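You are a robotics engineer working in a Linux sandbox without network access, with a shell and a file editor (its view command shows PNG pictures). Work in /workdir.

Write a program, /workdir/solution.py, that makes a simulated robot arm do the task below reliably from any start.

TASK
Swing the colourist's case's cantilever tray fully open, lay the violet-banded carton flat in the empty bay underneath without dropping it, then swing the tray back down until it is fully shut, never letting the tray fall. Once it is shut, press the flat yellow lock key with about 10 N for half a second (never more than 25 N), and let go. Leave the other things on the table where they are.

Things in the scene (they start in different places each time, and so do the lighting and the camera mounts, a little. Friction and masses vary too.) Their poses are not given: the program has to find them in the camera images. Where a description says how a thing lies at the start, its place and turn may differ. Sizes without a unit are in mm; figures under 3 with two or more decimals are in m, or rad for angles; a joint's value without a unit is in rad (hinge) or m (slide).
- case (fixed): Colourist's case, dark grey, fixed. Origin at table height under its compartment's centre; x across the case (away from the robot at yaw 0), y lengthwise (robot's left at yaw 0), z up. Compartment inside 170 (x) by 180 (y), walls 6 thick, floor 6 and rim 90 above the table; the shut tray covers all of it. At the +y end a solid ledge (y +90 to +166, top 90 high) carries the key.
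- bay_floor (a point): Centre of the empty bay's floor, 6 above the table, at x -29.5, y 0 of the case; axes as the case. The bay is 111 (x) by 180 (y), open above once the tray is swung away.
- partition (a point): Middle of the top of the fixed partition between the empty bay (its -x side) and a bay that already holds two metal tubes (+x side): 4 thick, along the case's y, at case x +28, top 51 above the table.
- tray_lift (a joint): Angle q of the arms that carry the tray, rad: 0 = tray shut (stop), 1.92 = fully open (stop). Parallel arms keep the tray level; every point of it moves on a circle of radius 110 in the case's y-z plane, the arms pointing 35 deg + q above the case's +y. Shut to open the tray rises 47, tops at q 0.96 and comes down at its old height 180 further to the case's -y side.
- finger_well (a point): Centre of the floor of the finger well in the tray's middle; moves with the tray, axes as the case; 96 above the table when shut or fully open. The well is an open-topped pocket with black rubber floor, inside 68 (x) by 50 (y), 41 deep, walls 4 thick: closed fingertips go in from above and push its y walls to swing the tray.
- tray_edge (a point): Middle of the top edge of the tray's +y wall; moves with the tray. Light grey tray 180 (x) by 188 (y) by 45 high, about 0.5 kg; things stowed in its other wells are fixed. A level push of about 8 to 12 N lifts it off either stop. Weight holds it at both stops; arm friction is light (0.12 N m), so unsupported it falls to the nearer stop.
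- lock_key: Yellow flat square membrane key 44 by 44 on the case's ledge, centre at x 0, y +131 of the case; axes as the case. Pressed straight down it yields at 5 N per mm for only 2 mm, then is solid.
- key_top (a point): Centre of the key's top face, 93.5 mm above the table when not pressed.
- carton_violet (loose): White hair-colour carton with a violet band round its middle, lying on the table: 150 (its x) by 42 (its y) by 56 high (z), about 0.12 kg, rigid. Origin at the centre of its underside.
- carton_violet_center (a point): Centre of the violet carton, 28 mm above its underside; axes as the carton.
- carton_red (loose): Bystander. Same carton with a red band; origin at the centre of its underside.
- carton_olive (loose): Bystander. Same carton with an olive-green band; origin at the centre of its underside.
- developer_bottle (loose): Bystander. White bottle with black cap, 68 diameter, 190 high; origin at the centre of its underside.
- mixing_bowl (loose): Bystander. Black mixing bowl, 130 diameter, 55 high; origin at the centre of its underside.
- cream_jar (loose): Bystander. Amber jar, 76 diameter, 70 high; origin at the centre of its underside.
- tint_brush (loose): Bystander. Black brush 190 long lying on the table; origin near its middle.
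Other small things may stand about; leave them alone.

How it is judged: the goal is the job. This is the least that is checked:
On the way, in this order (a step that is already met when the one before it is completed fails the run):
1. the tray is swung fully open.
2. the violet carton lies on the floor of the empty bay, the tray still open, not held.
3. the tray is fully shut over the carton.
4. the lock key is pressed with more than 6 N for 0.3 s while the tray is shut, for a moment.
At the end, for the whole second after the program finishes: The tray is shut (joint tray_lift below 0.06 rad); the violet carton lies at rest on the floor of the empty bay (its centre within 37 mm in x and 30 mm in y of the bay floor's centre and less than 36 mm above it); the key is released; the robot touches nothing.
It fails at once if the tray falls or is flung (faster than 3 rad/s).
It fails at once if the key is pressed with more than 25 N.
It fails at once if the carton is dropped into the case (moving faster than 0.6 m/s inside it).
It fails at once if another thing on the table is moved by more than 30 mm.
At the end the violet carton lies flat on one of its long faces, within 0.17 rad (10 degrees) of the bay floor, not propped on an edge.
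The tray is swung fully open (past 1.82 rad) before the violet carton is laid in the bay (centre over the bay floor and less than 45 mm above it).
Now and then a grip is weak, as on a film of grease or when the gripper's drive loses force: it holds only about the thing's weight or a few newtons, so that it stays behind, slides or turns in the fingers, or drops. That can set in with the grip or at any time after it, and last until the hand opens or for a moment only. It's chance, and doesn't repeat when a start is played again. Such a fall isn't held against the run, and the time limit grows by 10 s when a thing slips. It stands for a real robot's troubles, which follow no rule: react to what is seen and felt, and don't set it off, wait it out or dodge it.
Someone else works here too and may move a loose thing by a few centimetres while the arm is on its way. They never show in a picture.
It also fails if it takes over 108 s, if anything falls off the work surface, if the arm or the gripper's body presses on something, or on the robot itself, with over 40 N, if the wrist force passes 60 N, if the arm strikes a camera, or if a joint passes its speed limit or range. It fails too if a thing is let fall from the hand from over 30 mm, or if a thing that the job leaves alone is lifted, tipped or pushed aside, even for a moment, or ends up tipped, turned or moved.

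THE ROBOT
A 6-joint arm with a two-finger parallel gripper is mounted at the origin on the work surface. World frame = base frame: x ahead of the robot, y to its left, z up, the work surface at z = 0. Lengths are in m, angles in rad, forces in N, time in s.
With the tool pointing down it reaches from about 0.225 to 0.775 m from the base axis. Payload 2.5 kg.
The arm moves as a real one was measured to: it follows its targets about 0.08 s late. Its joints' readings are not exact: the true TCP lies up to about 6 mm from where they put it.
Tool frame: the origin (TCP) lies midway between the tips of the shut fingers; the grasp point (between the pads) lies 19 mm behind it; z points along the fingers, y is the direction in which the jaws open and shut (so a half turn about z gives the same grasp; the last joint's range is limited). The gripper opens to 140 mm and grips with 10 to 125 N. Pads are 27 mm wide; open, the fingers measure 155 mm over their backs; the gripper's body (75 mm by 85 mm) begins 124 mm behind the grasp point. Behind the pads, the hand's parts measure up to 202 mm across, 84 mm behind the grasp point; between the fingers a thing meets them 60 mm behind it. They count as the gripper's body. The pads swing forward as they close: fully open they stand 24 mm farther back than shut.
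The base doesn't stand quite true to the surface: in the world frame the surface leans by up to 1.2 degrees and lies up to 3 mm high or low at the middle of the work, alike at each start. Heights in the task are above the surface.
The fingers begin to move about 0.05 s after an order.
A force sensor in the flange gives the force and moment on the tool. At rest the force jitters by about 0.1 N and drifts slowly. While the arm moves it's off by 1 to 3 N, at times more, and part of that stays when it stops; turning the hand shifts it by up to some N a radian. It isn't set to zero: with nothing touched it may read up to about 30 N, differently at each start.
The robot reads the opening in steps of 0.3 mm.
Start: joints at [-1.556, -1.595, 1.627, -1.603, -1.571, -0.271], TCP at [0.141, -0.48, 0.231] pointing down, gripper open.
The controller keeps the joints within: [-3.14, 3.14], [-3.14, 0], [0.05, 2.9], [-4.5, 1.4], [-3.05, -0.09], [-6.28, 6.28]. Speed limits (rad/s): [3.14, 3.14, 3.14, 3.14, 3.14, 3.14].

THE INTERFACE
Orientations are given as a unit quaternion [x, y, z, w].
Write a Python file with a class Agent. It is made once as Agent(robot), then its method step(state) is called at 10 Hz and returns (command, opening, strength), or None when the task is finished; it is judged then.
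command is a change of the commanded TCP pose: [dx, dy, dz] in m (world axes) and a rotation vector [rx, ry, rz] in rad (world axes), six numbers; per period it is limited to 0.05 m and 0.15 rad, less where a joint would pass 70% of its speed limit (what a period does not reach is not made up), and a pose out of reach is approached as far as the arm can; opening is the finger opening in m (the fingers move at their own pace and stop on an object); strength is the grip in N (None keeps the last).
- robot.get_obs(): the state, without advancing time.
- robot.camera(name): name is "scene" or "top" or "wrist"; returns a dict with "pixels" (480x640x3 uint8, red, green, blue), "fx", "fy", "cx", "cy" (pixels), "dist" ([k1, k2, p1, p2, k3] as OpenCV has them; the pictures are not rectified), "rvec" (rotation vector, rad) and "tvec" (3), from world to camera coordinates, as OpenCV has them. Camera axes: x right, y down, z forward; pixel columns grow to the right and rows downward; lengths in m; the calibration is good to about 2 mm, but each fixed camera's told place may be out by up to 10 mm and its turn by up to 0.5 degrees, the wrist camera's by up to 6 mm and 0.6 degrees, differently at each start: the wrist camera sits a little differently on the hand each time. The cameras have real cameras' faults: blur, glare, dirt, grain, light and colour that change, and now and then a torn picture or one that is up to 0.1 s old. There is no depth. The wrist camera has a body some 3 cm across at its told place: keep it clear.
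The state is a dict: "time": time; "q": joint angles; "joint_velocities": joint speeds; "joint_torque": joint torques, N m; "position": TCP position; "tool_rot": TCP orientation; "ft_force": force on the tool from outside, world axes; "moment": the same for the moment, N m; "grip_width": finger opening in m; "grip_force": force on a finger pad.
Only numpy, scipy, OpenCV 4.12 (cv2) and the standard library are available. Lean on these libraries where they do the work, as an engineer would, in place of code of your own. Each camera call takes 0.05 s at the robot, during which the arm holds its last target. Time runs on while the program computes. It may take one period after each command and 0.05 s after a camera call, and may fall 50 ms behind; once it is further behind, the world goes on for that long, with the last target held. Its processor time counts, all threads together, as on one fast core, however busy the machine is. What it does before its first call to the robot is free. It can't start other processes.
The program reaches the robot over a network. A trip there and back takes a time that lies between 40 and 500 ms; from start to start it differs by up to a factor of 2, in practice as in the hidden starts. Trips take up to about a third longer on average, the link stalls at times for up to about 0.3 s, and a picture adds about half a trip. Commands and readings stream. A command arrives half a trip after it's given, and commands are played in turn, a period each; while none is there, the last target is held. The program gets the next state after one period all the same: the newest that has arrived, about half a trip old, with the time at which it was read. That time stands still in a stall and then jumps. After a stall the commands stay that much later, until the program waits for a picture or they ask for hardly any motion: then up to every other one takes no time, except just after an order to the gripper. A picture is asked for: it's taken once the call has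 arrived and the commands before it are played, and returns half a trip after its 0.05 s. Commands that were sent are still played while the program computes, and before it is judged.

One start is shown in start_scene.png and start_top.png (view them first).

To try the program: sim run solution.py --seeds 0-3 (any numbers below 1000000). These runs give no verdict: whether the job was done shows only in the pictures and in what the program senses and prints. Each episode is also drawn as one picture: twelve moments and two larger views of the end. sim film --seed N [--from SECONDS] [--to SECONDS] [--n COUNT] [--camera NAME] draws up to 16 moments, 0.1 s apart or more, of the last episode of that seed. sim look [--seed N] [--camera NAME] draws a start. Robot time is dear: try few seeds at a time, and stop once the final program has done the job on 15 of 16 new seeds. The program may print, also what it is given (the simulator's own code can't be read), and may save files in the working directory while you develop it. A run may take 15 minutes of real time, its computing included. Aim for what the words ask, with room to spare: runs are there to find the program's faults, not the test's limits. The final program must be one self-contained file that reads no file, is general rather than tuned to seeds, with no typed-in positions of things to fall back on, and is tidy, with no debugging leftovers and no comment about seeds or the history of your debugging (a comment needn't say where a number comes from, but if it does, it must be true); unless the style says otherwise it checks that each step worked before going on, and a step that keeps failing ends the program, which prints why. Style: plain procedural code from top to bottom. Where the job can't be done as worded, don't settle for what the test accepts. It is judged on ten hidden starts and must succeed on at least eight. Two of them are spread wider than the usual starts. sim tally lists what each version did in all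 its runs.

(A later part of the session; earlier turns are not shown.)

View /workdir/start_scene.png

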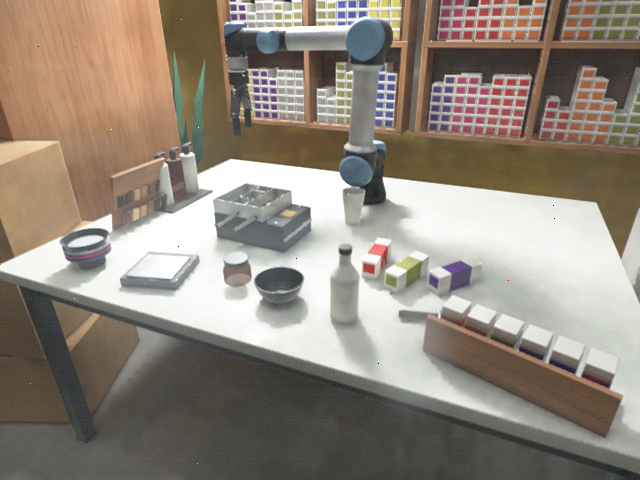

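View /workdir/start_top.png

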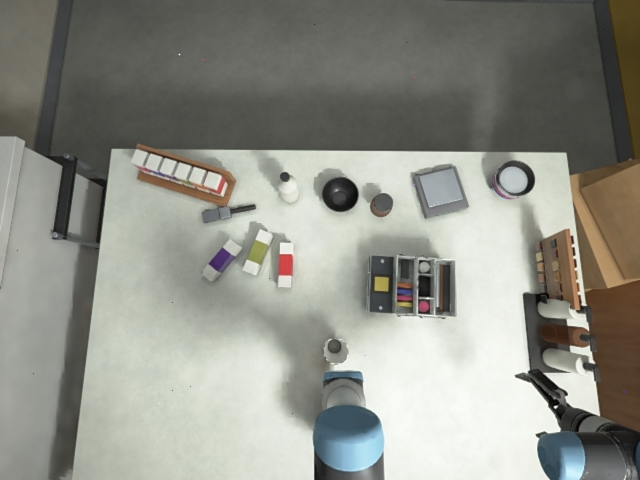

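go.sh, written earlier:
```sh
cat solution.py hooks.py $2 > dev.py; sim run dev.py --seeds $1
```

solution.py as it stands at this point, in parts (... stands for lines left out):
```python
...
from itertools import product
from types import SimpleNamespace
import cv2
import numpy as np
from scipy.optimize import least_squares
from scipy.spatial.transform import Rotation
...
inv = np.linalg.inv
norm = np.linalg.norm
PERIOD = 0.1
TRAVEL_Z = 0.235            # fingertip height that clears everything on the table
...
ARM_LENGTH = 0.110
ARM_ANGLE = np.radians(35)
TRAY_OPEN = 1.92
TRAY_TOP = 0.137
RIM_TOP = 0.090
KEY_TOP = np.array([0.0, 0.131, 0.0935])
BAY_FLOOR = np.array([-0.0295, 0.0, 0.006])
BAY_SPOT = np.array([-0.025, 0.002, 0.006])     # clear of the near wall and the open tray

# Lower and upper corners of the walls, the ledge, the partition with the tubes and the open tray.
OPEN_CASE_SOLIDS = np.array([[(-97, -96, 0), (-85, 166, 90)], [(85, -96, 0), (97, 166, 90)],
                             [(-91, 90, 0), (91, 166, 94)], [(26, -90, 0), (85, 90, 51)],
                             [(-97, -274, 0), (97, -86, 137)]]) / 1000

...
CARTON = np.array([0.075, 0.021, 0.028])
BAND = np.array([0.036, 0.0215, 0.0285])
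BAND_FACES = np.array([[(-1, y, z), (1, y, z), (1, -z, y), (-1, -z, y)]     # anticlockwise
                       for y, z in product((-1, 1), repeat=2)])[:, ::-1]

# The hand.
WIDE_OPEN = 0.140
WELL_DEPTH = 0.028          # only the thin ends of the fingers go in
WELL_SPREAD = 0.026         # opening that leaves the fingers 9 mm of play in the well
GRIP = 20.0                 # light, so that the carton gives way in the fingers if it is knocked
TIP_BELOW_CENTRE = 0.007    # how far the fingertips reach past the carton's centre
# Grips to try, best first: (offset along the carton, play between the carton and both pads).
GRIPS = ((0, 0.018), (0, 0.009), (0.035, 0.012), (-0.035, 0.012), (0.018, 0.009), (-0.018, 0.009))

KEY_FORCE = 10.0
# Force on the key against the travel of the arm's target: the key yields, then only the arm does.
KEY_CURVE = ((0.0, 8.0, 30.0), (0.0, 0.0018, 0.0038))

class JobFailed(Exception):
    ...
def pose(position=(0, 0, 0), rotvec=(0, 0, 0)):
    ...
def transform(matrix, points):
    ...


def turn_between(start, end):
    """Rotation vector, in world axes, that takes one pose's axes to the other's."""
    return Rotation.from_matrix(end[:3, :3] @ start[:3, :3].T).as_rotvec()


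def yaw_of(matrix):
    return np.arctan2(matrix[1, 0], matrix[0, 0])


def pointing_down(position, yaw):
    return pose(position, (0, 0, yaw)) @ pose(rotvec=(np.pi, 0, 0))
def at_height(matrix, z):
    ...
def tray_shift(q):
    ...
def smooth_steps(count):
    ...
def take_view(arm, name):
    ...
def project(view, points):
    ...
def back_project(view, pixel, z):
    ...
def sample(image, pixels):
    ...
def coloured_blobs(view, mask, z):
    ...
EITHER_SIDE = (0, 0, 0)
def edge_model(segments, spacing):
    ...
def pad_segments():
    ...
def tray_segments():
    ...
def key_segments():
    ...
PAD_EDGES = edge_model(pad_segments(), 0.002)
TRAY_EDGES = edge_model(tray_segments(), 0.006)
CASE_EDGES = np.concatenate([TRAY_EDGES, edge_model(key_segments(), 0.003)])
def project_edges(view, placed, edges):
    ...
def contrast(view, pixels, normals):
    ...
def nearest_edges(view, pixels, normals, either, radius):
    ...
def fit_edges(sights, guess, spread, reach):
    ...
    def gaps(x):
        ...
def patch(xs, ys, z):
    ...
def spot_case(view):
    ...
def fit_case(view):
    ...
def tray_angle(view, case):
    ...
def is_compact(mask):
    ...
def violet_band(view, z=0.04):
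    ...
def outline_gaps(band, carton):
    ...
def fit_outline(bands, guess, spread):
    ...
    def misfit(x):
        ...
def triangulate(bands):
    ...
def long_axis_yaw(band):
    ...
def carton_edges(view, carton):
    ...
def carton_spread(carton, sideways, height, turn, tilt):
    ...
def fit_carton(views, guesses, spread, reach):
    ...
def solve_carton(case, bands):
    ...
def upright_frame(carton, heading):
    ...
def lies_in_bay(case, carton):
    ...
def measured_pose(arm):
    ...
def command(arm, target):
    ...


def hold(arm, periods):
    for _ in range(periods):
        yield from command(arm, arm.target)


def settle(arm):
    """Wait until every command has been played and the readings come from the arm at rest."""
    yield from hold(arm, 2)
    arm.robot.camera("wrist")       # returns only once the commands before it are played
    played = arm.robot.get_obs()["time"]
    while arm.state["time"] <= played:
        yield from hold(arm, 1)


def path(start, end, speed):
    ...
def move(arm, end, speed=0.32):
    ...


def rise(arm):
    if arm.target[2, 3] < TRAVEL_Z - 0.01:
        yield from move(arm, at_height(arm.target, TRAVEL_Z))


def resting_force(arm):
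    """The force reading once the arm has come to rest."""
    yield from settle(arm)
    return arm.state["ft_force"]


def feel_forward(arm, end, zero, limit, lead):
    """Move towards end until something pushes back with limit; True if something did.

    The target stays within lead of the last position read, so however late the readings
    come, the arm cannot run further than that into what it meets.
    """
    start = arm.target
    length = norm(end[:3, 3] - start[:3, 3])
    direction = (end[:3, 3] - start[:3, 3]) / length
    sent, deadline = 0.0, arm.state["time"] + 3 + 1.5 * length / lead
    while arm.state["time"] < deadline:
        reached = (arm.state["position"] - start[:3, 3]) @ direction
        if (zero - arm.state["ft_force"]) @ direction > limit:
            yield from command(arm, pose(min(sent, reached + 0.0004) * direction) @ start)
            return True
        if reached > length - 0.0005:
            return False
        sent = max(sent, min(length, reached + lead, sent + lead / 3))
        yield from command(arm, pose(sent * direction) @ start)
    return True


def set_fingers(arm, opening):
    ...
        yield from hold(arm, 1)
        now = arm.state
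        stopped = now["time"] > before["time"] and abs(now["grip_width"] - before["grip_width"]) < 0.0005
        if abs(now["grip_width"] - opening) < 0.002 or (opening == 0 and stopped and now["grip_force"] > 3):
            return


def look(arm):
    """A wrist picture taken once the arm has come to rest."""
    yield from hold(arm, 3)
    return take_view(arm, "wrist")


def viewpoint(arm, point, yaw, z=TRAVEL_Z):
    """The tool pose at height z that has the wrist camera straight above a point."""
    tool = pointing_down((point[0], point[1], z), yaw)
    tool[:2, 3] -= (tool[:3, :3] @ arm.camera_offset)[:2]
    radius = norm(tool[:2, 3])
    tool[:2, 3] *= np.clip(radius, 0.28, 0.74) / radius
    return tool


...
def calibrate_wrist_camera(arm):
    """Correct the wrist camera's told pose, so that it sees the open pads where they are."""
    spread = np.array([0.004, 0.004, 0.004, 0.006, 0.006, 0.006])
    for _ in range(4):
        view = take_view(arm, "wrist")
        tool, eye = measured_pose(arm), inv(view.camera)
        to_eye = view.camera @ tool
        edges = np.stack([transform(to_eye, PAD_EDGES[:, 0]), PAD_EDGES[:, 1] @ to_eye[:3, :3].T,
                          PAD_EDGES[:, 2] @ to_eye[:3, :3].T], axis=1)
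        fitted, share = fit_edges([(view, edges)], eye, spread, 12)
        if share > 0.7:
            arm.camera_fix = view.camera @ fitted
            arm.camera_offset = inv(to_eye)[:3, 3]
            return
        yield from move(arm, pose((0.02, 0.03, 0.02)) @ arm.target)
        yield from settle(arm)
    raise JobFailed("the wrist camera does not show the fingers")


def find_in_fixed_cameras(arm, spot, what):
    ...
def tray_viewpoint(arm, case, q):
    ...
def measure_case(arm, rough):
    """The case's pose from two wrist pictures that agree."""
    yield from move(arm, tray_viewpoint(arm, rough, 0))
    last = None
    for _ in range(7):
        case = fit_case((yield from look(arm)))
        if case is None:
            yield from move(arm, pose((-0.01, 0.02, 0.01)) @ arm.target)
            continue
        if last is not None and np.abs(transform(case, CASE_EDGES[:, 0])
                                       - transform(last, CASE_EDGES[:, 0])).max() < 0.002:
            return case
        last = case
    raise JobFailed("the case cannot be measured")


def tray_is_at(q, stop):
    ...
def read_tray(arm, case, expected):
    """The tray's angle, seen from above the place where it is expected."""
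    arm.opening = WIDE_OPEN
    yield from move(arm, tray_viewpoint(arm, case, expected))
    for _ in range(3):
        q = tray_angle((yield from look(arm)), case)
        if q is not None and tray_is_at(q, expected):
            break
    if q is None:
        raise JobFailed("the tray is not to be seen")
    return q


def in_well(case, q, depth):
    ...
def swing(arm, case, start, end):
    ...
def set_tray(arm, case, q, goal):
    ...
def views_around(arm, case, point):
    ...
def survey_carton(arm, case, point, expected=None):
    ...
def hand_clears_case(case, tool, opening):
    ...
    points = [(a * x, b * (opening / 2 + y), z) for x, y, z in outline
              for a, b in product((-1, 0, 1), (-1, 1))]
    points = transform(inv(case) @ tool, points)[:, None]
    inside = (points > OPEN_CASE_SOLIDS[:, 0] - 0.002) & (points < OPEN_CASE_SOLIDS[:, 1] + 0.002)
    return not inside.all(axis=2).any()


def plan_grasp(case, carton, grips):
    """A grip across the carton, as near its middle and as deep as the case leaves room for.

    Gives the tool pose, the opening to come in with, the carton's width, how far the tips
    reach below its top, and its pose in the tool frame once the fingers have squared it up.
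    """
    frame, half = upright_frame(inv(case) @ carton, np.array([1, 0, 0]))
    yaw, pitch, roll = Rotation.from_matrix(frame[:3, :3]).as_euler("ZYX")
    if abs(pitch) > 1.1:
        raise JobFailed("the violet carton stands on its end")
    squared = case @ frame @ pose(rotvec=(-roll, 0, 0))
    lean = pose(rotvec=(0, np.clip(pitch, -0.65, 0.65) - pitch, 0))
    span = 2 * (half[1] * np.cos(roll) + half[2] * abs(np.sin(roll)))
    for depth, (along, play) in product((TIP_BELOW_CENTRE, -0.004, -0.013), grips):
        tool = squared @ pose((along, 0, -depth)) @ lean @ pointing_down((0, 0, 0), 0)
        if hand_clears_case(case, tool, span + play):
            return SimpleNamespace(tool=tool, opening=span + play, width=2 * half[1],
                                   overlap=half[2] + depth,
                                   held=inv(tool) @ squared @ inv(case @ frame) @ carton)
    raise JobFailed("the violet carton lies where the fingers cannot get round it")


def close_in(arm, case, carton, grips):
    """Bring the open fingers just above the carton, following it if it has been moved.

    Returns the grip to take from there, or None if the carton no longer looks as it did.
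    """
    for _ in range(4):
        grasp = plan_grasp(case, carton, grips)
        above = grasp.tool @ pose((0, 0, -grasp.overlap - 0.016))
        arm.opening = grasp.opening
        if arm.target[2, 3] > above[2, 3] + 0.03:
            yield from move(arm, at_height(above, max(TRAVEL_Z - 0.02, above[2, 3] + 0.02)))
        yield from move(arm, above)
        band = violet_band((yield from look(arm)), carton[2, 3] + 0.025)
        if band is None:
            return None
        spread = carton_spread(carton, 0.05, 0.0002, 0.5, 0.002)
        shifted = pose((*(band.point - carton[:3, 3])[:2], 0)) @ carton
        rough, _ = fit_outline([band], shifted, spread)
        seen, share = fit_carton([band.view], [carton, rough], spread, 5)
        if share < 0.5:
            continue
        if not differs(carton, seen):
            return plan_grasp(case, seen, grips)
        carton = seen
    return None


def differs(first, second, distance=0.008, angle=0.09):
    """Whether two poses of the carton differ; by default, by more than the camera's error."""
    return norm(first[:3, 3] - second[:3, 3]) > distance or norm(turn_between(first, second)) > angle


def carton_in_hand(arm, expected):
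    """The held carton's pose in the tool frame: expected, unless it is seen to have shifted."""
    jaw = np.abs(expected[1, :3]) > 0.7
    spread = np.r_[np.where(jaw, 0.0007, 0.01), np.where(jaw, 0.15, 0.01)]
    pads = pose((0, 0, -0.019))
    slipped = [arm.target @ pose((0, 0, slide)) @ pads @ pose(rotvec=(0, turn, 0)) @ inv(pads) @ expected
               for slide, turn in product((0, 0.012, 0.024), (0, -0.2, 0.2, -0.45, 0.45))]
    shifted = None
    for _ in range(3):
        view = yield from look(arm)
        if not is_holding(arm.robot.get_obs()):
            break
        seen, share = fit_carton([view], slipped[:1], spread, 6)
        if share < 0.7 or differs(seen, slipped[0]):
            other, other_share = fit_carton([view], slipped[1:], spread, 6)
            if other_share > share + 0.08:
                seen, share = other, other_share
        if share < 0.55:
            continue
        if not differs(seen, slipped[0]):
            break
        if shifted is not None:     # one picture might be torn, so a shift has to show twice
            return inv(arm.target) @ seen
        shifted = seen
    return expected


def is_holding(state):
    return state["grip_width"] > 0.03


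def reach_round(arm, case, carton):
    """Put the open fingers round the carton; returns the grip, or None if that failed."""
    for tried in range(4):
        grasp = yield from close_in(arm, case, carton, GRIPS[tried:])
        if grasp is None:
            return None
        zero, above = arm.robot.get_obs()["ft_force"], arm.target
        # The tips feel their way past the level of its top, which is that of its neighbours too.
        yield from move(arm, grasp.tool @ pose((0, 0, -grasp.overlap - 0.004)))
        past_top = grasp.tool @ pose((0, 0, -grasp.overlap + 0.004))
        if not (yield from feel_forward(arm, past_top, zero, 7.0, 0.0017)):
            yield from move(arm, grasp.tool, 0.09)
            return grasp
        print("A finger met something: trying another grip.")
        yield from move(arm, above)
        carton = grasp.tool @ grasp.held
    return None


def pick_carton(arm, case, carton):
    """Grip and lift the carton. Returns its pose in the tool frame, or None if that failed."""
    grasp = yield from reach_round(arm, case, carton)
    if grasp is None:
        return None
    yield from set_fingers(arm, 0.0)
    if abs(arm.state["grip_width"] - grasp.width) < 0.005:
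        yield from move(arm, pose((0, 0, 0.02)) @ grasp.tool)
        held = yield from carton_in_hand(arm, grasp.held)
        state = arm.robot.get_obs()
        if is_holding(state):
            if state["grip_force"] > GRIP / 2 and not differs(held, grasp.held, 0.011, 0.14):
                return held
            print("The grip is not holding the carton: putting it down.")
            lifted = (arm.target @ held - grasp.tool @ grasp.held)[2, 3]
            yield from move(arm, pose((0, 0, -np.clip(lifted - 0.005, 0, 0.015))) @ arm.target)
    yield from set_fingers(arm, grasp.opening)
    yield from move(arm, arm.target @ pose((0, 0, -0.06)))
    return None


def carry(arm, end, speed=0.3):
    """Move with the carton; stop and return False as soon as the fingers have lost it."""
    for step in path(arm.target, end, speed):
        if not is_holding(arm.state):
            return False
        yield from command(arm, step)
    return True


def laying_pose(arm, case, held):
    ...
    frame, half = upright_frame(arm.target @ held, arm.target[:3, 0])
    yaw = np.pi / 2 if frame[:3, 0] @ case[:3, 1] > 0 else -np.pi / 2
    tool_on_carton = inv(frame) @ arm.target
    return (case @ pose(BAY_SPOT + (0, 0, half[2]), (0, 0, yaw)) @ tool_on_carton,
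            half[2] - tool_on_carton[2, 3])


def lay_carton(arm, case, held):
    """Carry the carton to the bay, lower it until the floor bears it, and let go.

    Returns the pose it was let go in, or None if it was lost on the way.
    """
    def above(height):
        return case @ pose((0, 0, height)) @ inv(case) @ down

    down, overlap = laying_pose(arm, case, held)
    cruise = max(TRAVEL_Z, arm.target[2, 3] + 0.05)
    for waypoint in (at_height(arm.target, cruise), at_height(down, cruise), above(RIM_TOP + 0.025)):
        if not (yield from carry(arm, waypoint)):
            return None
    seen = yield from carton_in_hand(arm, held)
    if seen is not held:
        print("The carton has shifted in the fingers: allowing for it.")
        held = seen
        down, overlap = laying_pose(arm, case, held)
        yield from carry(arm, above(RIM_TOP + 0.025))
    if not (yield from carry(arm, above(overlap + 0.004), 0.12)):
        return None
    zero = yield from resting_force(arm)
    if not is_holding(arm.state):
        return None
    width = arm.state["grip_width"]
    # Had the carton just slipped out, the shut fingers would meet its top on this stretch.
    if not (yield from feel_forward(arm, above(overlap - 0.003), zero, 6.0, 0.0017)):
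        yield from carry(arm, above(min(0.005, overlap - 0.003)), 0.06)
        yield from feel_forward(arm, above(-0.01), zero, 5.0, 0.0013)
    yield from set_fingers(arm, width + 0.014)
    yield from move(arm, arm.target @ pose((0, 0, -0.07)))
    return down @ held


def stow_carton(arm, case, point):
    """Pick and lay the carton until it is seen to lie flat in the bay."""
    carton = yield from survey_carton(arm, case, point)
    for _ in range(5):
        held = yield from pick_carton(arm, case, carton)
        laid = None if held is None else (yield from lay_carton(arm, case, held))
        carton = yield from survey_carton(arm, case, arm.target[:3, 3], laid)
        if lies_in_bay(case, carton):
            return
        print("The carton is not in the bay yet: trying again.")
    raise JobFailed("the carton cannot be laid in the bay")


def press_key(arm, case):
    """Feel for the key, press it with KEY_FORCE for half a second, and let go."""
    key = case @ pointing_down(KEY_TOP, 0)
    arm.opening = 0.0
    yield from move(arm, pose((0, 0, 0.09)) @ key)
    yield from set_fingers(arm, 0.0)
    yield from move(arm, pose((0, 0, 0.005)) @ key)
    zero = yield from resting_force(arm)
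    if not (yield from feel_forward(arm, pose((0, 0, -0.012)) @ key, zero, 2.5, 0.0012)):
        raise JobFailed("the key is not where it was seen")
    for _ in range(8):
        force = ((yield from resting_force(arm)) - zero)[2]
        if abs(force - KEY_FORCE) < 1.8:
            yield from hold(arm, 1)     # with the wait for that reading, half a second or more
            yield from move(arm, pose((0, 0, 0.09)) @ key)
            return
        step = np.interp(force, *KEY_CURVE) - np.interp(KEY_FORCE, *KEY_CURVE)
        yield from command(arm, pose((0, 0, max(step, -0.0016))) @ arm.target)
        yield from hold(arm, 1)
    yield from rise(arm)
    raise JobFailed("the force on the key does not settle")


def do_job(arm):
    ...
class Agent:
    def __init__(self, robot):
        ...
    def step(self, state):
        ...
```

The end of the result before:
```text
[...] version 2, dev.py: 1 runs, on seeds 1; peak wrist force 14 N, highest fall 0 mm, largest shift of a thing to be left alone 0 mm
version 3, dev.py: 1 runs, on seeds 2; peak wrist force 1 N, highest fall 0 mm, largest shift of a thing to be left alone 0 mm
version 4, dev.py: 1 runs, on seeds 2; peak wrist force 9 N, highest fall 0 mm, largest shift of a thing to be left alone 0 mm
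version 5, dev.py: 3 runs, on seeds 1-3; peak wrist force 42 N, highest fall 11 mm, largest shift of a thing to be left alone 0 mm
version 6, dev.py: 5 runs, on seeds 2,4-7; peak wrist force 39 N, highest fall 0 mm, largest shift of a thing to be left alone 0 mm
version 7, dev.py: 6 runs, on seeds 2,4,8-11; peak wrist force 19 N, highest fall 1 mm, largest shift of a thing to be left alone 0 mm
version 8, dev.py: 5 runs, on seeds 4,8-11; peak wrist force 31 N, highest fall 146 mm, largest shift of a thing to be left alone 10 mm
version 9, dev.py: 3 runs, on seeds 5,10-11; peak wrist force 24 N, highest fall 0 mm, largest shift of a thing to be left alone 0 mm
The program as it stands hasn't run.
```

```bash
cd /workdir; python3 - <<'E'
s=open('solution.py').read()
def rep(a,b):
    global s
    assert s.count(a)==1,(a,s.count(a)); s=s.replace(a,b)
def block(a,b,new):
    global s
    i=s.index(a); j=s.index(b,i); s=s[:i]+new+s[j:]
rep("BAY_SPOT = np.array([-0.025, 0.002, 0.006])     # clear of the near wall and the open tray","BAY_SPOT = np.array([-0.022, 0.002, 0.006])     # leaves the hand room at the near wall")
rep("TIP_BELOW_CENTRE = 0.007    # how far the fingertips reach past the carton's centre\n","TIP_HEIGHTS = (0.021, 0.031, 0.039)     # of the fingertips above the carton's underside, best first\n")
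rep("def plan_grasp(case, carton, grips):","def plan_grasp(arm, case, carton, grips):")
s=s.replace("plan_grasp(case, ","plan_grasp(arm, case, ")
rep("    frame, half = upright_frame(inv(case) @ carton, np.array([1, 0, 0]))\n",
"""    # Of the two ways round, take the one the hand is at, leaning to the middle of the wrist's range.
    heading = (inv(case) @ arm.target)[:3, 0] + (0.5, 0, 0)
    frame, half = upright_frame(inv(case) @ carton, heading)
""")
rep('''    for depth, (along, play) in product((TIP_BELOW_CENTRE, -0.004, -0.013), grips):
        tool = squared @ pose((along, 0, -depth)) @ lean @ pointing_down((0, 0, 0), 0)
        if hand_clears_case(''','''    for height, (along, play) in product(TIP_HEIGHTS, grips):
        tool = squared @ pose((along, 0, height - half[2])) @ lean @ pointing_down((0, 0, 0), 0)
        overlap = 2 * half[2] - height
        if overlap > 0.01 and hand_clears_case(''')
rep('''width=2 * half[1],
                                   overlap=half[2] + depth,
''','''width=2 * half[1], overlap=overlap,
''')
block("def settle","def path",'''def catch_up(arm):
    """Fresh readings after a picture. Motion that the controller cut short is not made up."""
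    arm.state = arm.robot.get_obs()
    actual = measured_pose(arm)
    if differs(actual, arm.target, 0.003, 0.02):
        arm.target = actual


def look(arm):
    """A wrist picture, which is taken once all commands are played and the arm is at rest."""
    yield from hold(arm, 3)
    view = take_view(arm, "wrist")
    catch_up(arm)
    return view


def resting_force(arm):
    """The force reading with all commands played; asking for a picture waits for just that."""
    yield from hold(arm, 3)
    arm.robot.camera("wrist")
    catch_up(arm)
    return arm.state["ft_force"]


''')
block('''def resting_force(arm):
    """The force reading once''',"def feel_forward","")
block('''def look(arm):
    """A wrist picture taken once''',"def viewpoint","")
rep("        yield from settle(arm)\n    raise JobFailed(\"the wrist","        yield from look(arm)\n    raise JobFailed(\"the wrist")
rep("        yield from settle(arm)\n        print(\"Done","        yield from hold(arm, 3)\n        print(\"Done")
block("def differs","def carton_in_hand","")
rep("def yaw_of(",'''def differs(first, second, distance=0.008, angle=0.09):
    """Whether two poses differ; by default, by more than the camera errs about the carton."""
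    return norm(first[:3, 3] - second[:3, 3]) > distance or norm(turn_between(first, second)) > angle


def yaw_of(''')
block("    slipped = [arm.target @","        seen, share = fit_carton([view], slipped[:1]",'''    slips = [pose((0, 0, slide)) @ pads @ pose(rotvec=(0, turn, 0)) @ inv(pads)
             for slide, turn in product((0, 0.012, 0.024), (0, -0.2, 0.2, -0.45, 0.45))]
    shifted = None
    for _ in range(3):
        view = yield from look(arm)
        if not is_holding(arm):
            break
        slipped = [arm.target @ slip @ expected for slip in slips]
''')
rep('''def is_holding(state):
    return state["grip_width"] > 0.03


''','')
rep("def carton_in_hand",'''def is_holding(arm):
    return arm.state["grip_width"] > 0.03


def carton_in_hand''')
rep('zero, above = arm.robot.get_obs()["ft_force"], arm.target','zero, above = arm.state["ft_force"], arm.target')
rep('''        state = arm.robot.get_obs()
        if is_holding(state):
            if state["grip_force"]''','''        if is_holding(arm):
            if arm.state["grip_force"]''')
rep('''        if not is_holding(arm.state):
            return False''','''        if not is_holding(arm):
            return False''')
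block("def lay_carton","def stow_carton",'''def raised(case, tool, height):
    return pose(height * case[:3, 2]) @ tool


def lay_carton(arm, case, held):
    """Carry the carton to the bay, lower it until the floor bears it, and let go.

    Returns the pose it was let go in, or None if it was lost on the way.
    """
    down, overlap = laying_pose(arm, case, held)
    cruise = max(TRAVEL_Z, arm.target[2, 3] + 0.05)
    for waypoint in (at_height(arm.target, cruise), at_height(down, cruise)):
        if not (yield from carry(arm, waypoint, 0.3)):
            return None

    # Stop and check the grip above the rim, and again with the tips where the carton's top will be.
    for clearance, speed in ((RIM_TOP - 0.01, 0.3), (0.004, 0.12)):
        if not (yield from carry(arm, raised(case, down, overlap + clearance), speed)):
            return None
        seen = yield from carton_in_hand(arm, held)
        if seen is not held:
            print("The carton has shifted in the fingers: allowing for it.")
            held = seen
            down, overlap = laying_pose(arm, case, held)
            yield from carry(arm, raised(case, down, overlap + clearance), 0.1)
            yield from resting_force(arm)
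        if not is_holding(arm):
            return None
    zero, width = arm.state["ft_force"], arm.state["grip_width"]

    # Had the carton just slipped out, the shut fingers would meet its top on the next stretch.
    if (yield from feel_forward(arm, raised(case, down, overlap - 0.003), zero, 6.0, 0.0017)):
        yield from resting_force(arm)
    else:
        yield from carry(arm, raised(case, down, min(0.005, overlap - 0.003)), 0.06)
    if not is_holding(arm):
        return None
    yield from feel_forward(arm, raised(case, down, -0.01), zero, 5.0, 0.0013)
    yield from set_fingers(arm, width + 0.014)
    yield from move(arm, arm.target @ pose((0, 0, -0.07)))
    return down @ held


''')
rep("def carry(arm, end, speed=0.3):","def carry(arm, end, speed):")
rep('''            yield from hold(arm, 1)     # with the wait for that reading, half a second or more
''','''            yield from hold(arm, 1)     # with the wait for that reading, half a second or so
''')
rep('''max(step, -0.0016))) @ arm.target)
        yield from hold(arm, 1)
''','''max(step, -0.0016))) @ arm.target)
''')
open('solution.py','w').write(s)
E
cat solution.py; bash go.sh 100-101 2>&1 | grep -v -e lies_in
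```

```text
"""Open the colourist's case, lay the violet carton in it, shut it and press the lock key.

The job is written as generators that yield one command a period; do_job at the end of the
file lists its steps. Poses are 4x4 matrices, lengths in m, angles in rad, forces in N.
"""
from itertools import product
from types import SimpleNamespace

import cv2
import numpy as np
from scipy.optimize import least_squares
from scipy.spatial.transform import Rotation

cv2.setNumThreads(1)
inv = np.linalg.inv
norm = np.linalg.norm

PERIOD = 0.1
TRAVEL_Z = 0.235            # fingertip height that clears everything on the table

# The case, in its own frame.
ARM_LENGTH = 0.110
ARM_ANGLE = np.radians(35)
TRAY_OPEN = 1.92
TRAY_TOP = 0.137
RIM_TOP = 0.090
KEY_TOP = np.array([0.0, 0.131, 0.0935])
BAY_FLOOR = np.array([-0.0295, 0.0, 0.006])
BAY_SPOT = np.array([-0.022, 0.002, 0.006])     # leaves the hand room at the near wall

# Lower and upper corners of the walls, the ledge, the partition with the tubes and the open tray.
OPEN_CASE_SOLIDS = np.array([[(-97, -96, 0), (-85, 166, 90)], [(85, -96, 0), (97, 166, 90)],
                             [(-91, 90, 0), (91, 166, 94)], [(26, -90, 0), (85, 90, 51)],
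                             [(-97, -274, 0), (97, -86, 137)]]) / 1000

# The carton and its band: half sizes about the carton's centre.
CARTON = np.array([0.075, 0.021, 0.028])
BAND = np.array([0.036, 0.0215, 0.0285])
BAND_FACES = np.array([[(-1, y, z), (1, y, z), (1, -z, y), (-1, -z, y)]     # anticlockwise
                       for y, z in product((-1, 1), repeat=2)])[:, ::-1]

# The hand.
WIDE_OPEN = 0.140
WELL_DEPTH = 0.028          # only the thin ends of the fingers go in
WELL_SPREAD = 0.026         # opening that leaves the fingers 9 mm of play in the well
GRIP = 20.0                 # light, so that the carton gives way in the fingers if it is knocked
TIP_HEIGHTS = (0.021, 0.031, 0.039)     # of the fingertips above the carton's underside, best first
# Grips to try, best first: (offset along the carton, play between the carton and both pads).
GRIPS = ((0, 0.018), (0, 0.009), (0.035, 0.012), (-0.035, 0.012), (0.018, 0.009), (-0.018, 0.009))

KEY_FORCE = 10.0
# Force on the key against the travel of the arm's target: the key yields, then only the arm does.
KEY_CURVE = ((0.0, 8.0, 30.0), (0.0, 0.0018, 0.0038))


class JobFailed(Exception):
    """A step did not work and cannot be put right."""


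# ---------------------------------------------------------------- geometry

def pose(position=(0, 0, 0), rotvec=(0, 0, 0)):
    matrix = np.eye(4)
    matrix[:3, :3] = cv2.Rodrigues(np.array(rotvec, float))[0]
    matrix[:3, 3] = position
    return matrix


def transform(matrix, points):
    return np.asarray(points) @ matrix[:3, :3].T + matrix[:3, 3]


def turn_between(start, end):
    """Rotation vector, in world axes, that takes one pose's axes to the other's."""
    return Rotation.from_matrix(end[:3, :3] @ start[:3, :3].T).as_rotvec()


def differs(first, second, distance=0.008, angle=0.09):
    """Whether two poses differ; by default, by more than the camera errs about the carton."""
    return norm(first[:3, 3] - second[:3, 3]) > distance or norm(turn_between(first, second)) > angle


def yaw_of(matrix):
    return np.arctan2(matrix[1, 0], matrix[0, 0])


def pointing_down(position, yaw):
    return pose(position, (0, 0, yaw)) @ pose(rotvec=(np.pi, 0, 0))


def at_height(matrix, z):
    return pose((0, 0, z - matrix[2, 3])) @ matrix


def tray_shift(q):
    """Where the tray is at arm angle q, from its shut place, in the case's axes."""
    angles = np.array([ARM_ANGLE, ARM_ANGLE + q])
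    return ARM_LENGTH * np.r_[0.0, np.diff(np.cos(angles)), np.diff(np.sin(angles))]


def smooth_steps(count):
    """Shares of a move done after each period, with a soft start and end."""
    return (1 - np.cos(np.linspace(0, np.pi, count + 1)[1:])) / 2


# ---------------------------------------------------------------- pictures

def take_view(arm, name):
    """A rectified, white-balanced picture with its camera's pose (world to camera)."""
    shot = arm.robot.camera(name)
    matrix = np.array([[shot["fx"], 0, shot["cx"]], [0, shot["fy"], shot["cy"]], [0, 0, 1]])
    rgb = cv2.undistort(shot["pixels"], matrix, np.asarray(shot["dist"], float))
    sample = rgb[::6, ::6].reshape(-1, 3).astype(np.float32)
    brightness = sample.sum(axis=1)
    table = np.median(sample[brightness >= np.percentile(brightness, 65)], axis=0)
    rgb = cv2.GaussianBlur(rgb.astype(np.float32), (0, 0), 0.8) / np.maximum(table, 1)
    camera = pose(shot["tvec"], shot["rvec"])
    if name == "wrist":
        camera = arm.camera_fix @ camera
    return SimpleNamespace(rgb=rgb, grey=cv2.cvtColor(rgb, cv2.COLOR_RGB2GRAY),
                           matrix=matrix, camera=camera)


def project(view, points):
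    rays = transform(view.camera, points) @ view.matrix.T
    return rays[..., :2] / rays[..., 2:]


def back_project(view, pixel, z):
    """The point at height z that a pixel shows."""
    eye = inv(view.camera)
    ray = eye[:3, :3] @ inv(view.matrix) @ np.r_[pixel, 1.0]
    return eye[:3, 3] + ray * (z - eye[2, 3]) / ray[2]


def sample(image, pixels):
    """Image values at a two-dimensional array of pixel positions."""
    return cv2.remap(image, pixels.astype(np.float32), None, cv2.INTER_LINEAR,
                     borderMode=cv2.BORDER_REPLICATE)


def coloured_blobs(view, mask, z):
    """Blobs of a mask within the arm's reach, as (mask, point at height z, area in m^2)."""
    mask = cv2.morphologyEx(mask.astype(np.uint8), cv2.MORPH_OPEN, np.ones((3, 3), np.uint8))
    count, labels, stats, centres = cv2.connectedComponentsWithStats(mask)
    blobs = []
    for label in range(1, count):
        point = back_project(view, centres[label], z)
        depth = transform(view.camera, point)[2]
        area = stats[label, cv2.CC_STAT_AREA] * (depth / view.matrix[0, 0]) ** 2
        if depth > 0 and 0.2 < norm(point[:2]) < 0.85 and area > 4e-4:
            blobs.append((labels == label, point, area))
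    return blobs


# ---------------------------------------------------------------- edge models

EITHER_SIDE = (0, 0, 0)


def edge_model(segments, spacing):
    """Rows of (point, direction along the edge, direction to its brighter side).

    Segments are (start, end, brighter side) in mm; EITHER_SIDE stands for a side not known.
    """
    rows = []
    for start, end, bright in segments:
        start, end = np.array(start) / 1000, np.array(end) / 1000
        count = max(2, round(norm(end - start) / spacing))
        for share in (np.arange(count) + 0.5) / count:
            rows.append((start + share * (end - start), (end - start) / norm(end - start), bright))
    return np.array(rows, float)


def pad_segments():
    """Outline, in mm in the tool frame, of the wide open pads as the wrist camera sees them."""
    for s in (-1, 1):
        yield (13.5, s * 71, -24), (13.5, s * 76.5, -24), (1, 0, 0)
        yield (11, s * 70, -24), (-11, s * 70, -24), (0, -s, 0)
        yield (13.5, s * 77.5, -27), (13.5, s * 77.5, -60), (0, s, 0)
        yield (-13.5, s * 70, -27), (-13.5, s * 70, -55), (0, -s, 0)


def tray_segments():
    """Borders, in mm in the case's frame, of the shut tray's light wall tops."""
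    for s in (-1, 1):
        yield (-82, s * 91, 137), (82, s * 91, 137), (0, s, 0)
        yield (s * 87, -87, 137), (s * 87, 87, 137), (s, 0, 0)
        yield (-82, s * 25, 137), (82, s * 25, 137), (0, s, 0)
        yield (-82, s * 29, 137), (82, s * 29, 137), (0, -s, 0)
        yield (s * 38, -22, 137), (s * 38, 22, 137), (-s, 0, 0)


def key_segments():
    """Outline, in mm in the case's frame, of the key, but for the side the tray may hide."""
    yield (-19, 153, 93.5), (19, 153, 93.5), (0, -1, 0)
    for s in (-1, 1):
        yield (s * 22, 118, 93.5), (s * 22, 150, 93.5), (-s, 0, 0)


PAD_EDGES = edge_model(pad_segments(), 0.002)
TRAY_EDGES = edge_model(tray_segments(), 0.006)
CASE_EDGES = np.concatenate([TRAY_EDGES, edge_model(key_segments(), 0.003)])


def project_edges(view, placed, edges):
    """Pixels of a model's edge points, and their normals towards the brighter side."""
    points, along, bright = edges.transpose(1, 0, 2)
    pixels, ahead, beside = project(view, transform(
        placed, [points, points + 0.001 * along, points + 0.001 * bright]))
    normals = (ahead - pixels)[:, ::-1] * (1, -1)
    normals[np.sum(normals * (beside - pixels), axis=1) < 0] *= -1
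    return pixels, normals / norm(normals, axis=1, keepdims=True)


def contrast(view, pixels, normals):
    return sample(view.grey, pixels + normals) - sample(view.grey, pixels - normals)


def nearest_edges(view, pixels, normals, either, radius):
    """The strongest edge along each normal: its pixel, its normal and a trust from 0 to 1."""
    offsets = np.linspace(-radius, radius, 33)
    steps = contrast(view, pixels[:, None] + offsets[:, None] * normals[:, None], normals[:, None])
    strength = np.where(either[:, None], np.abs(steps), steps)
    best = strength.argmax(axis=1)
    trust = np.clip(strength.max(axis=1) / 0.12 - 0.1, 0, 1) * (np.abs(offsets[best]) < radius)
    polarity = np.where(steps[np.arange(len(best)), best] < 0, -1, 1)
    return pixels + offsets[best, None] * normals, polarity[:, None] * normals, trust


def fit_edges(sights, guess, spread, reach):
    """Fit a model's pose to (view, edges) pairs; also return the share of its edges found.

    spread: how well the guess is known (m, rad, in its own axes); reach: search range in pixels.
    Bright things bleed into dark ones, so a seventh unknown shifts all edges to their dark side.
    """
    def gaps(x):
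        placed = guess @ pose(x[:3], x[3:6])
        seen = np.concatenate([project(view, transform(placed, edges[:, 0])) for view, edges in sights])
        return np.sum((seen - found) * normals, axis=1) - x[6]

    shifts = np.array(list(product(range(-reach, reach + 1), repeat=2)))
    change, spread = np.zeros(7), np.r_[spread, 0.7]
    for radius in (4.0, 2.5, 1.5, 1.5):
        matches = []
        for view, edges in sights:
            pixels, normals = project_edges(view, guess @ pose(change[:3], change[3:6]), edges)
            either = ~edges[:, 2].any(axis=1)
            pixels -= change[6] * normals * ~either[:, None]
            if not change.any():
                steps = contrast(view, pixels + shifts[:, None], normals)
                scores = np.clip(np.where(either, np.abs(steps) / 2, steps), -0.15, 0.15)
                pixels += shifts[scores.sum(axis=1).argmax()]
            matches.append(nearest_edges(view, pixels, normals, either, radius))
        found, normals, trust = map(np.concatenate, zip(*matches))
        change = least_squares(lambda x: np.r_[trust * gaps(x), 0.7 * x / spread], change,
                               loss="cauchy", f_scale=0.7, x_scale=spread, max_nfev=12).x
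    return guess @ pose(change[:3], change[3:6]), np.mean((np.abs(gaps(change)) < 1) & (trust > 0.2))


# ---------------------------------------------------------------- seeing the case

def patch(xs, ys, z):
    return np.array([(x, y, z) for x in xs for y in ys]) / 1000


def spot_case(view):
    """Rough pose of the shut case: a yellow key on a dark ledge, beside a tray with a black well."""
    red, green, blue = cv2.split(view.rgb)
    yellow = np.minimum(red, green) - blue
    mask = (yellow > 0.22 * green) & (yellow > 0.08) & (red < 1.35 * green)
    ledge = patch((-80, -60, -40, 40, 60, 80), (118, 130, 142, 154), 90)
    well = patch((-14, 0, 14), (-10, 0, 10), 105)
    walls = np.concatenate([patch(range(-80, 81, 16), (-92, -27, 27, 92), 137),
                            patch((-88, 88), range(-80, 81, 16), 137)])
    parts = [(patch((-10, 0, 10), (121, 131, 141), 93.5), 1), (walls, 1), (ledge, -1), (well, -1)]
    best_score, best = 0.4, None
    for _, key, area in coloured_blobs(view, mask, KEY_TOP[2]):
        if area > 0.004:
            continue
        cases = [pose(key, (0, 0, yaw)) @ pose(-KEY_TOP) for yaw in np.radians(range(-90, 91, 2))]
        scores = 0
        for points, sign in parts:
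            pixels = project(view, np.array([transform(case, points) for case in cases]))
            scores += sign * np.log(sample(view.grey, pixels) + 0.1).mean(axis=1)
        if scores.max() > best_score:
            best_score, best = scores.max(), cases[scores.argmax()]
    return best


def fit_case(view):
    """The shut case's exact pose from a close picture, or None if it does not fit."""
    rough = spot_case(view)
    if rough is None:
        return None
    spread = np.array([0.01, 0.01, 0.01, 0.01, 0.01, 0.06])
    fits = []
    for turn in np.radians((0, 3, -3, 6, -6, 9, -9, 12, -12)):
        guess = rough @ pose(KEY_TOP, (0, 0, turn)) @ pose(-KEY_TOP)
        fits.append(fit_edges([(view, CASE_EDGES)], guess, spread, 6))
        if fits[-1][1] > 0.85:
            break
    case, share = max(fits, key=lambda fit: fit[1])
    return case if share > 0.6 else None


def tray_angle(view, case):
    """The arm angle at which the tray's walls match the picture best, or None if none does."""
    angles = np.arange(-0.12, TRAY_OPEN + 0.12, 0.01)
    pixels, normals = np.array([project_edges(view, case @ pose(tray_shift(q)), TRAY_EDGES)
                                for q in angles]).transpose(1, 0, 2, 3)
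    scores = np.clip(contrast(view, pixels, normals), -0.1, 0.1).mean(axis=1)
    return angles[scores.argmax()] if scores.max() > 0.025 else None


# ---------------------------------------------------------------- seeing the carton

def is_compact(mask):
    """Whether a blob is near to convex and no larger than the band can look."""
    pixels = cv2.findNonZero(mask.astype(np.uint8))
    return 0.92 * cv2.contourArea(cv2.convexHull(pixels)) < len(pixels) < 6000


def violet_band(view, z=0.04):
    """Outline pixels of the violet band and its rough place at height z, or None if unseen."""
    red, green, blue = cv2.split(view.rgb)
    bluish = (blue - green) / (green + 0.15)
    violet = np.minimum(2 * (red - green) / (green + 0.15), bluish) * (blue > red)
    blobs = coloured_blobs(view, violet > 0.17, z) or coloured_blobs(view, violet > 0.08, z)
    if not blobs:
        return None
    core, point, _ = max(blobs, key=lambda blob: blob[2] * violet[blob[0]].mean())
    # Shade and glare wash out the band's red, so its full extent is taken from its blue.
    mask = core
    for level in np.median(bluish[core]) * np.array([0.5, 0.65, 0.8]):
        grown = [blob for blob in coloured_blobs(view, bluish > level, z)
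                 if blob[0][core].mean() > 0.6 and is_compact(blob[0])]
        if grown:
            mask, point, _ = grown[0]
            break
    contour = cv2.findContours(mask.astype(np.uint8), cv2.RETR_EXTERNAL, cv2.CHAIN_APPROX_NONE)[0][0]
    outline = contour[:: max(1, len(contour) // 60), 0].astype(float)
    return SimpleNamespace(view=view, outline=outline, point=point)
< truncated lines 344-699 >
...solve_carton(case, bands)
            if share > 0.55 and norm(carton[:2, 3] - point[:2]) < 0.12:
                return carton
        point = (bands[-1] if bands else find_in_fixed_cameras(arm, violet_band, "violet carton")).point
    raise JobFailed("the violet carton cannot be measured")


def hand_clears_case(case, tool, opening):
    """Whether the fingers and their knuckles stay off the open case at this pose."""
    outline = ((0.0135, 0, 0), (0.0135, 0.0075, 0), (0.0135, 0.014, -0.035), (0.019, 0.031, -0.07))
    points = [(a * x, b * (opening / 2 + y), z) for x, y, z in outline
              for a, b in product((-1, 0, 1), (-1, 1))]
    points = transform(inv(case) @ tool, points)[:, None]
    inside = (points > OPEN_CASE_SOLIDS[:, 0] - 0.002) & (points < OPEN_CASE_SOLIDS[:, 1] + 0.002)
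    return not inside.all(axis=2).any()


def plan_grasp(arm, case, carton, grips):
    """A grip across the carton, as near its middle and as deep as the case leaves room for.

    Gives the tool pose, the opening to come in with, the carton's width, how far the tips
    reach below its top, and its pose in the tool frame once the fingers have squared it up.
    """
    # Of the two ways round, take the one the hand is at, leaning to the middle of the wrist's range.
    heading = (inv(case) @ arm.target)[:3, 0] + (0.5, 0, 0)
    frame, half = upright_frame(inv(case) @ carton, heading)
    yaw, pitch, roll = Rotation.from_matrix(frame[:3, :3]).as_euler("ZYX")
    if abs(pitch) > 1.1:
        raise JobFailed("the violet carton stands on its end")
    squared = case @ frame @ pose(rotvec=(-roll, 0, 0))
    lean = pose(rotvec=(0, np.clip(pitch, -0.65, 0.65) - pitch, 0))
    span = 2 * (half[1] * np.cos(roll) + half[2] * abs(np.sin(roll)))
    for height, (along, play) in product(TIP_HEIGHTS, grips):
        tool = squared @ pose((along, 0, height - half[2])) @ lean @ pointing_down((0, 0, 0), 0)
        overlap = 2 * half[2] - height
        if overlap > 0.01 and hand_clears_case(case, tool, span + play):
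            return SimpleNamespace(tool=tool, opening=span + play, width=2 * half[1], overlap=overlap,
                                   held=inv(tool) @ squared @ inv(case @ frame) @ carton)
    raise JobFailed("the violet carton lies where the fingers cannot get round it")


def close_in(arm, case, carton, grips):
    """Bring the open fingers just above the carton, following it if it has been moved.

    Returns the grip to take from there, or None if the carton no longer looks as it did.
    """
    for _ in range(4):
        grasp = plan_grasp(arm, case, carton, grips)
        above = grasp.tool @ pose((0, 0, -grasp.overlap - 0.016))
        arm.opening = grasp.opening
        if arm.target[2, 3] > above[2, 3] + 0.03:
            yield from move(arm, at_height(above, max(TRAVEL_Z - 0.02, above[2, 3] + 0.02)))
        yield from move(arm, above)
        band = violet_band((yield from look(arm)), carton[2, 3] + 0.025)
        if band is None:
            return None
        spread = carton_spread(carton, 0.05, 0.0002, 0.5, 0.002)
        shifted = pose((*(band.point - carton[:3, 3])[:2], 0)) @ carton
        rough, _ = fit_outline([band], shifted, spread)
        seen, share = fit_carton([band.view], [carton, rough], spread, 5)
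        if share < 0.5:
            continue
        if not differs(carton, seen):
            return plan_grasp(arm, case, seen, grips)
        carton = seen
    return None


def is_holding(arm):
    return arm.state["grip_width"] > 0.03


def carton_in_hand(arm, expected):
    """The held carton's pose in the tool frame: expected, unless it is seen to have shifted."""
    jaw = np.abs(expected[1, :3]) > 0.7
    spread = np.r_[np.where(jaw, 0.0007, 0.01), np.where(jaw, 0.15, 0.01)]
    pads = pose((0, 0, -0.019))
    slips = [pose((0, 0, slide)) @ pads @ pose(rotvec=(0, turn, 0)) @ inv(pads)
             for slide, turn in product((0, 0.012, 0.024), (0, -0.2, 0.2, -0.45, 0.45))]
    shifted = None
    for _ in range(3):
        view = yield from look(arm)
        if not is_holding(arm):
            break
        slipped = [arm.target @ slip @ expected for slip in slips]
        seen, share = fit_carton([view], slipped[:1], spread, 6)
        if share < 0.7 or differs(seen, slipped[0]):
            other, other_share = fit_carton([view], slipped[1:], spread, 6)
            if other_share > share + 0.08:
                seen, share = other, other_share
        if share < 0.55:
            continue
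        if not differs(seen, slipped[0]):
            break
        if shifted is not None:     # one picture might be torn, so a shift has to show twice
            return inv(arm.target) @ seen
        shifted = seen
    return expected


def reach_round(arm, case, carton):
    """Put the open fingers round the carton; returns the grip, or None if that failed."""
    for tried in range(4):
        grasp = yield from close_in(arm, case, carton, GRIPS[tried:])
        if grasp is None:
            return None
        zero, above = arm.state["ft_force"], arm.target
        # The tips feel their way past the level of its top, which is that of its neighbours too.
        yield from move(arm, grasp.tool @ pose((0, 0, -grasp.overlap - 0.004)))
        past_top = grasp.tool @ pose((0, 0, -grasp.overlap + 0.004))
        if not (yield from feel_forward(arm, past_top, zero, 7.0, 0.0017)):
            yield from move(arm, grasp.tool, 0.09)
            return grasp
        print("A finger met something: trying another grip.")
        yield from move(arm, above)
        carton = grasp.tool @ grasp.held
    return None


def pick_carton(arm, case, carton):
    """Grip and lift the carton. Returns its pose in the tool frame, or None if that failed."""
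    grasp = yield from reach_round(arm, case, carton)
    if grasp is None:
        return None
    yield from set_fingers(arm, 0.0)
    if abs(arm.state["grip_width"] - grasp.width) < 0.005:
        yield from move(arm, pose((0, 0, 0.02)) @ grasp.tool)
        held = yield from carton_in_hand(arm, grasp.held)
        if is_holding(arm):
            if arm.state["grip_force"] > GRIP / 2 and not differs(held, grasp.held, 0.011, 0.14):
                return held
            print("The grip is not holding the carton: putting it down.")
            lifted = (arm.target @ held - grasp.tool @ grasp.held)[2, 3]
            yield from move(arm, pose((0, 0, -np.clip(lifted - 0.005, 0, 0.015))) @ arm.target)
    yield from set_fingers(arm, grasp.opening)
    yield from move(arm, arm.target @ pose((0, 0, -0.06)))
    return None


def carry(arm, end, speed):
    """Move with the carton; stop and return False as soon as the fingers have lost it."""
    for step in path(arm.target, end, speed):
        if not is_holding(arm):
            return False
        yield from command(arm, step)
    return True


def laying_pose(arm, case, held):
    """The tool pose that has the held carton flat on its spot, and the tips' depth below its top."""
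    frame, half = upright_frame(arm.target @ held, arm.target[:3, 0])
    yaw = np.pi / 2 if frame[:3, 0] @ case[:3, 1] > 0 else -np.pi / 2
    tool_on_carton = inv(frame) @ arm.target
    return (case @ pose(BAY_SPOT + (0, 0, half[2]), (0, 0, yaw)) @ tool_on_carton,
            half[2] - tool_on_carton[2, 3])


def raised(case, tool, height):
    return pose(height * case[:3, 2]) @ tool


def lay_carton(arm, case, held):
    """Carry the carton to the bay, lower it until the floor bears it, and let go.

    Returns the pose it was let go in, or None if it was lost on the way.
    """
    down, overlap = laying_pose(arm, case, held)
    cruise = max(TRAVEL_Z, arm.target[2, 3] + 0.05)
    for waypoint in (at_height(arm.target, cruise), at_height(down, cruise)):
        if not (yield from carry(arm, waypoint, 0.3)):
            return None

    # Stop and check the grip above the rim, and again with the tips where the carton's top will be.
    for clearance, speed in ((RIM_TOP - 0.01, 0.3), (0.004, 0.12)):
        if not (yield from carry(arm, raised(case, down, overlap + clearance), speed)):
            return None
        seen = yield from carton_in_hand(arm, held)
        if seen is not held:
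            print("The carton has shifted in the fingers: allowing for it.")
            held = seen
            down, overlap = laying_pose(arm, case, held)
            yield from carry(arm, raised(case, down, overlap + clearance), 0.1)
            yield from resting_force(arm)
        if not is_holding(arm):
            return None
    zero, width = arm.state["ft_force"], arm.state["grip_width"]

    # Had the carton just slipped out, the shut fingers would meet its top on the next stretch.
    if (yield from feel_forward(arm, raised(case, down, overlap - 0.003), zero, 6.0, 0.0017)):
        yield from resting_force(arm)
    else:
        yield from carry(arm, raised(case, down, min(0.005, overlap - 0.003)), 0.06)
    if not is_holding(arm):
        return None
    yield from feel_forward(arm, raised(case, down, -0.01), zero, 5.0, 0.0013)
    yield from set_fingers(arm, width + 0.014)
    yield from move(arm, arm.target @ pose((0, 0, -0.07)))
    return down @ held


def stow_carton(arm, case, point):
    """Pick and lay the carton until it is seen to lie flat in the bay."""
    carton = yield from survey_carton(arm, case, point)
    for _ in range(5):
        held = yield from pick_carton(arm, case, carton)
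        laid = None if held is None else (yield from lay_carton(arm, case, held))
        carton = yield from survey_carton(arm, case, arm.target[:3, 3], laid)
        if lies_in_bay(case, carton):
            return
        print("The carton is not in the bay yet: trying again.")
    raise JobFailed("the carton cannot be laid in the bay")


def press_key(arm, case):
    """Feel for the key, press it with KEY_FORCE for half a second, and let go."""
    key = case @ pointing_down(KEY_TOP, 0)
    arm.opening = 0.0
    yield from move(arm, pose((0, 0, 0.09)) @ key)
    yield from set_fingers(arm, 0.0)
    yield from move(arm, pose((0, 0, 0.005)) @ key)
    zero = yield from resting_force(arm)
    if not (yield from feel_forward(arm, pose((0, 0, -0.012)) @ key, zero, 2.5, 0.0012)):
        raise JobFailed("the key is not where it was seen")
    for _ in range(8):
        force = ((yield from resting_force(arm)) - zero)[2]
        if abs(force - KEY_FORCE) < 1.8:
            yield from hold(arm, 1)     # with the wait for that reading, half a second or so
            yield from move(arm, pose((0, 0, 0.09)) @ key)
            return
        step = np.interp(force, *KEY_CURVE) - np.interp(KEY_FORCE, *KEY_CURVE)
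        yield from command(arm, pose((0, 0, max(step, -0.0016))) @ arm.target)
    yield from rise(arm)
    raise JobFailed("the force on the key does not settle")


def do_job(arm):
    arm.target = measured_pose(arm)
    try:
        yield from calibrate_wrist_camera(arm)
        rough_case = find_in_fixed_cameras(arm, spot_case, "case")
        rough_carton = find_in_fixed_cameras(arm, violet_band, "violet carton").point
        case = yield from measure_case(arm, rough_case)
        yield from set_tray(arm, case, 0.0, TRAY_OPEN)
        yield from stow_carton(arm, case, rough_carton)
        yield from set_tray(arm, case, TRAY_OPEN, 0.0)
        yield from press_key(arm, case)
        yield from hold(arm, 3)
        print("Done: the carton is in the bay, the tray is shut and the key has been pressed.")
    except JobFailed as reason:
        print(f"Stopped: {reason}.")


class Agent:
    def __init__(self, robot):
        self.arm = SimpleNamespace(robot=robot, state=None, target=None, opening=WIDE_OPEN,
                                   camera_fix=np.eye(4), camera_offset=None)
        self.job = do_job(self.arm)

    def step(self, state):
        self.arm.state = state
        return next(self.job, None)
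seed 100: ran (64.22 s, 0.22 s of it while the program computed)
  peaks (forces smoothed over 0.04 s; joint_speed as a share of its limit): {'wrist_N': 16.73, 'joint_speed': 0.5}
  printed:
    data/r52301.pkl
      5.1 #4 measure_case -> [653.7, -61.6, 2.1, -9.6, -0.9, 1.3] | w 140.1 gf 0
      8.5 #5 feel_forward -> False | w 0.0 gf 0
     16.8 #6 tray_angle -> 1.970 | w 140.1 gf 0
     21.2 #8 survey_carton -> [610.5, 276.2, 37.0, -178.4, 1.7, -0.0] | w 140.1 gf 0
     23.4 #9 close_in -> [609.4, 274.3, 36.8, -178.5, 1.7, -1.1] op 61 ov 35 | w 61.2 gf 0
     25.9 #9 feel_forward -> False | w 61.2 gf 0
     28.1 #10 carton_in_hand -> [0.0, 0.0, -7.0, 180.0, 0.0, 180.0] | w 41.4 gf 20
     28.1 #10 pick_carton -> [0.0, 0.0, -7.0, 180.0, 0.0, 180.0] | w 41.4 gf 20
     32.3 #11 carton_in_hand -> [0.0, 0.0, -7.0, 180.0, 0.0, 180.0] | w 41.4 gf 20
     33.9 #12 carton_in_hand -> [0.0, 0.0, -7.0, 180.0, 0.0, 180.0] | w 41.4 gf 20
     35.4 #12 feel_forward -> False | w 41.4 gf 20
     37.5 #12 feel_forward -> True | w 41.4 gf 21
     38.4 #12 lay_carton -> [631.6, -56.6, 35.8, -99.6, 1.3, 0.9] | w 55.3 gf 0
     41.9 #14 survey_carton -> [631.3, -57.8, 37.7, -99.4, -0.0, -0.6] | w 140.1 gf 0
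     46.7 #15 feel_forward -> False | w 0.0 gf 0
     55.0 #16 tray_angle -> -0.000 | w 140.1 gf 0
     59.6 #17 feel_forward -> True | w 0.0 gf 2
     62.4 #20 press_key -> None | w 0.0 gf 0
    Done: the carton is in the bay, the tray is shut and the key has been pressed.
seed 101: ran (61.13 s, 0.08 s of it while the program computed)
  peaks (forces smoothed over 0.04 s; joint_speed as a share of its limit): {'wrist_N': 11.75, 'joint_speed': 0.48}
  printed:
    data/r31437.pkl
      3.8 #4 measure_case -> [543.5, -177.9, -2.1, 7.0, -0.9, 0.8] | w 140.1 gf 0
      6.9 #5 feel_forward -> False | w 0.0 gf 0
     15.1 #6 tray_angle -> 1.930 | w 140.1 gf 0
     20.3 #8 survey_carton -> [383.0, 351.1, 33.0, -176.3, 1.3, -1.6] | w 140.1 gf 0
     22.3 #9 close_in -> [382.3, 349.0, 32.9, -176.3, 1.3, -0.9] op 61 ov 35 | w 60.6 gf 0
     24.3 #9 feel_forward -> False | w 60.6 gf 0
     26.2 #10 carton_in_hand -> [-0.0, 0.0, -7.0, 180.0, 0.0, 180.0] | w 41.4 gf 20
     26.2 #10 pick_carton -> [-0.0, 0.0, -7.0, 180.0, 0.0, 180.0] | w 41.4 gf 20
     31.3 #11 carton_in_hand -> [-0.0, 0.0, -7.0, 180.0, 0.0, 180.0] | w 41.4 gf 20
     32.8 #12 carton_in_hand -> [-0.0, 0.0, -7.0, 180.0, 0.0, 180.0] | w 41.4 gf 20
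     34.2 #12 feel_forward -> False | w 41.4 gf 20
     36.4 #12 feel_forward -> True | w 41.4 gf 21
     37.3 #12 lay_carton -> [521.0, -179.1, 31.6, 97.0, -0.8, -0.9] | w 55.3 gf 0
     40.6 #14 survey_carton -> [522.5, -178.5, 31.6, 97.0, -0.8, 0.7] | w 140.1 gf 0
     45.0 #15 feel_forward -> False | w 0.0 gf 0
     53.2 #16 tray_angle -> 0.010 | w 140.1 gf 0
     56.9 #17 feel_forward -> True | w 0.0 gf 2
     59.4 #20 press_key -> None | w 0.0 gf 0
    Done: the carton is in the bay, the tray is shut and the key has been pressed.
seed 100 drawn, picture: /workdir/pics/film_28_100.png
seed 101 drawn, picture: /workdir/pics/film_28_101.png
2 run
```

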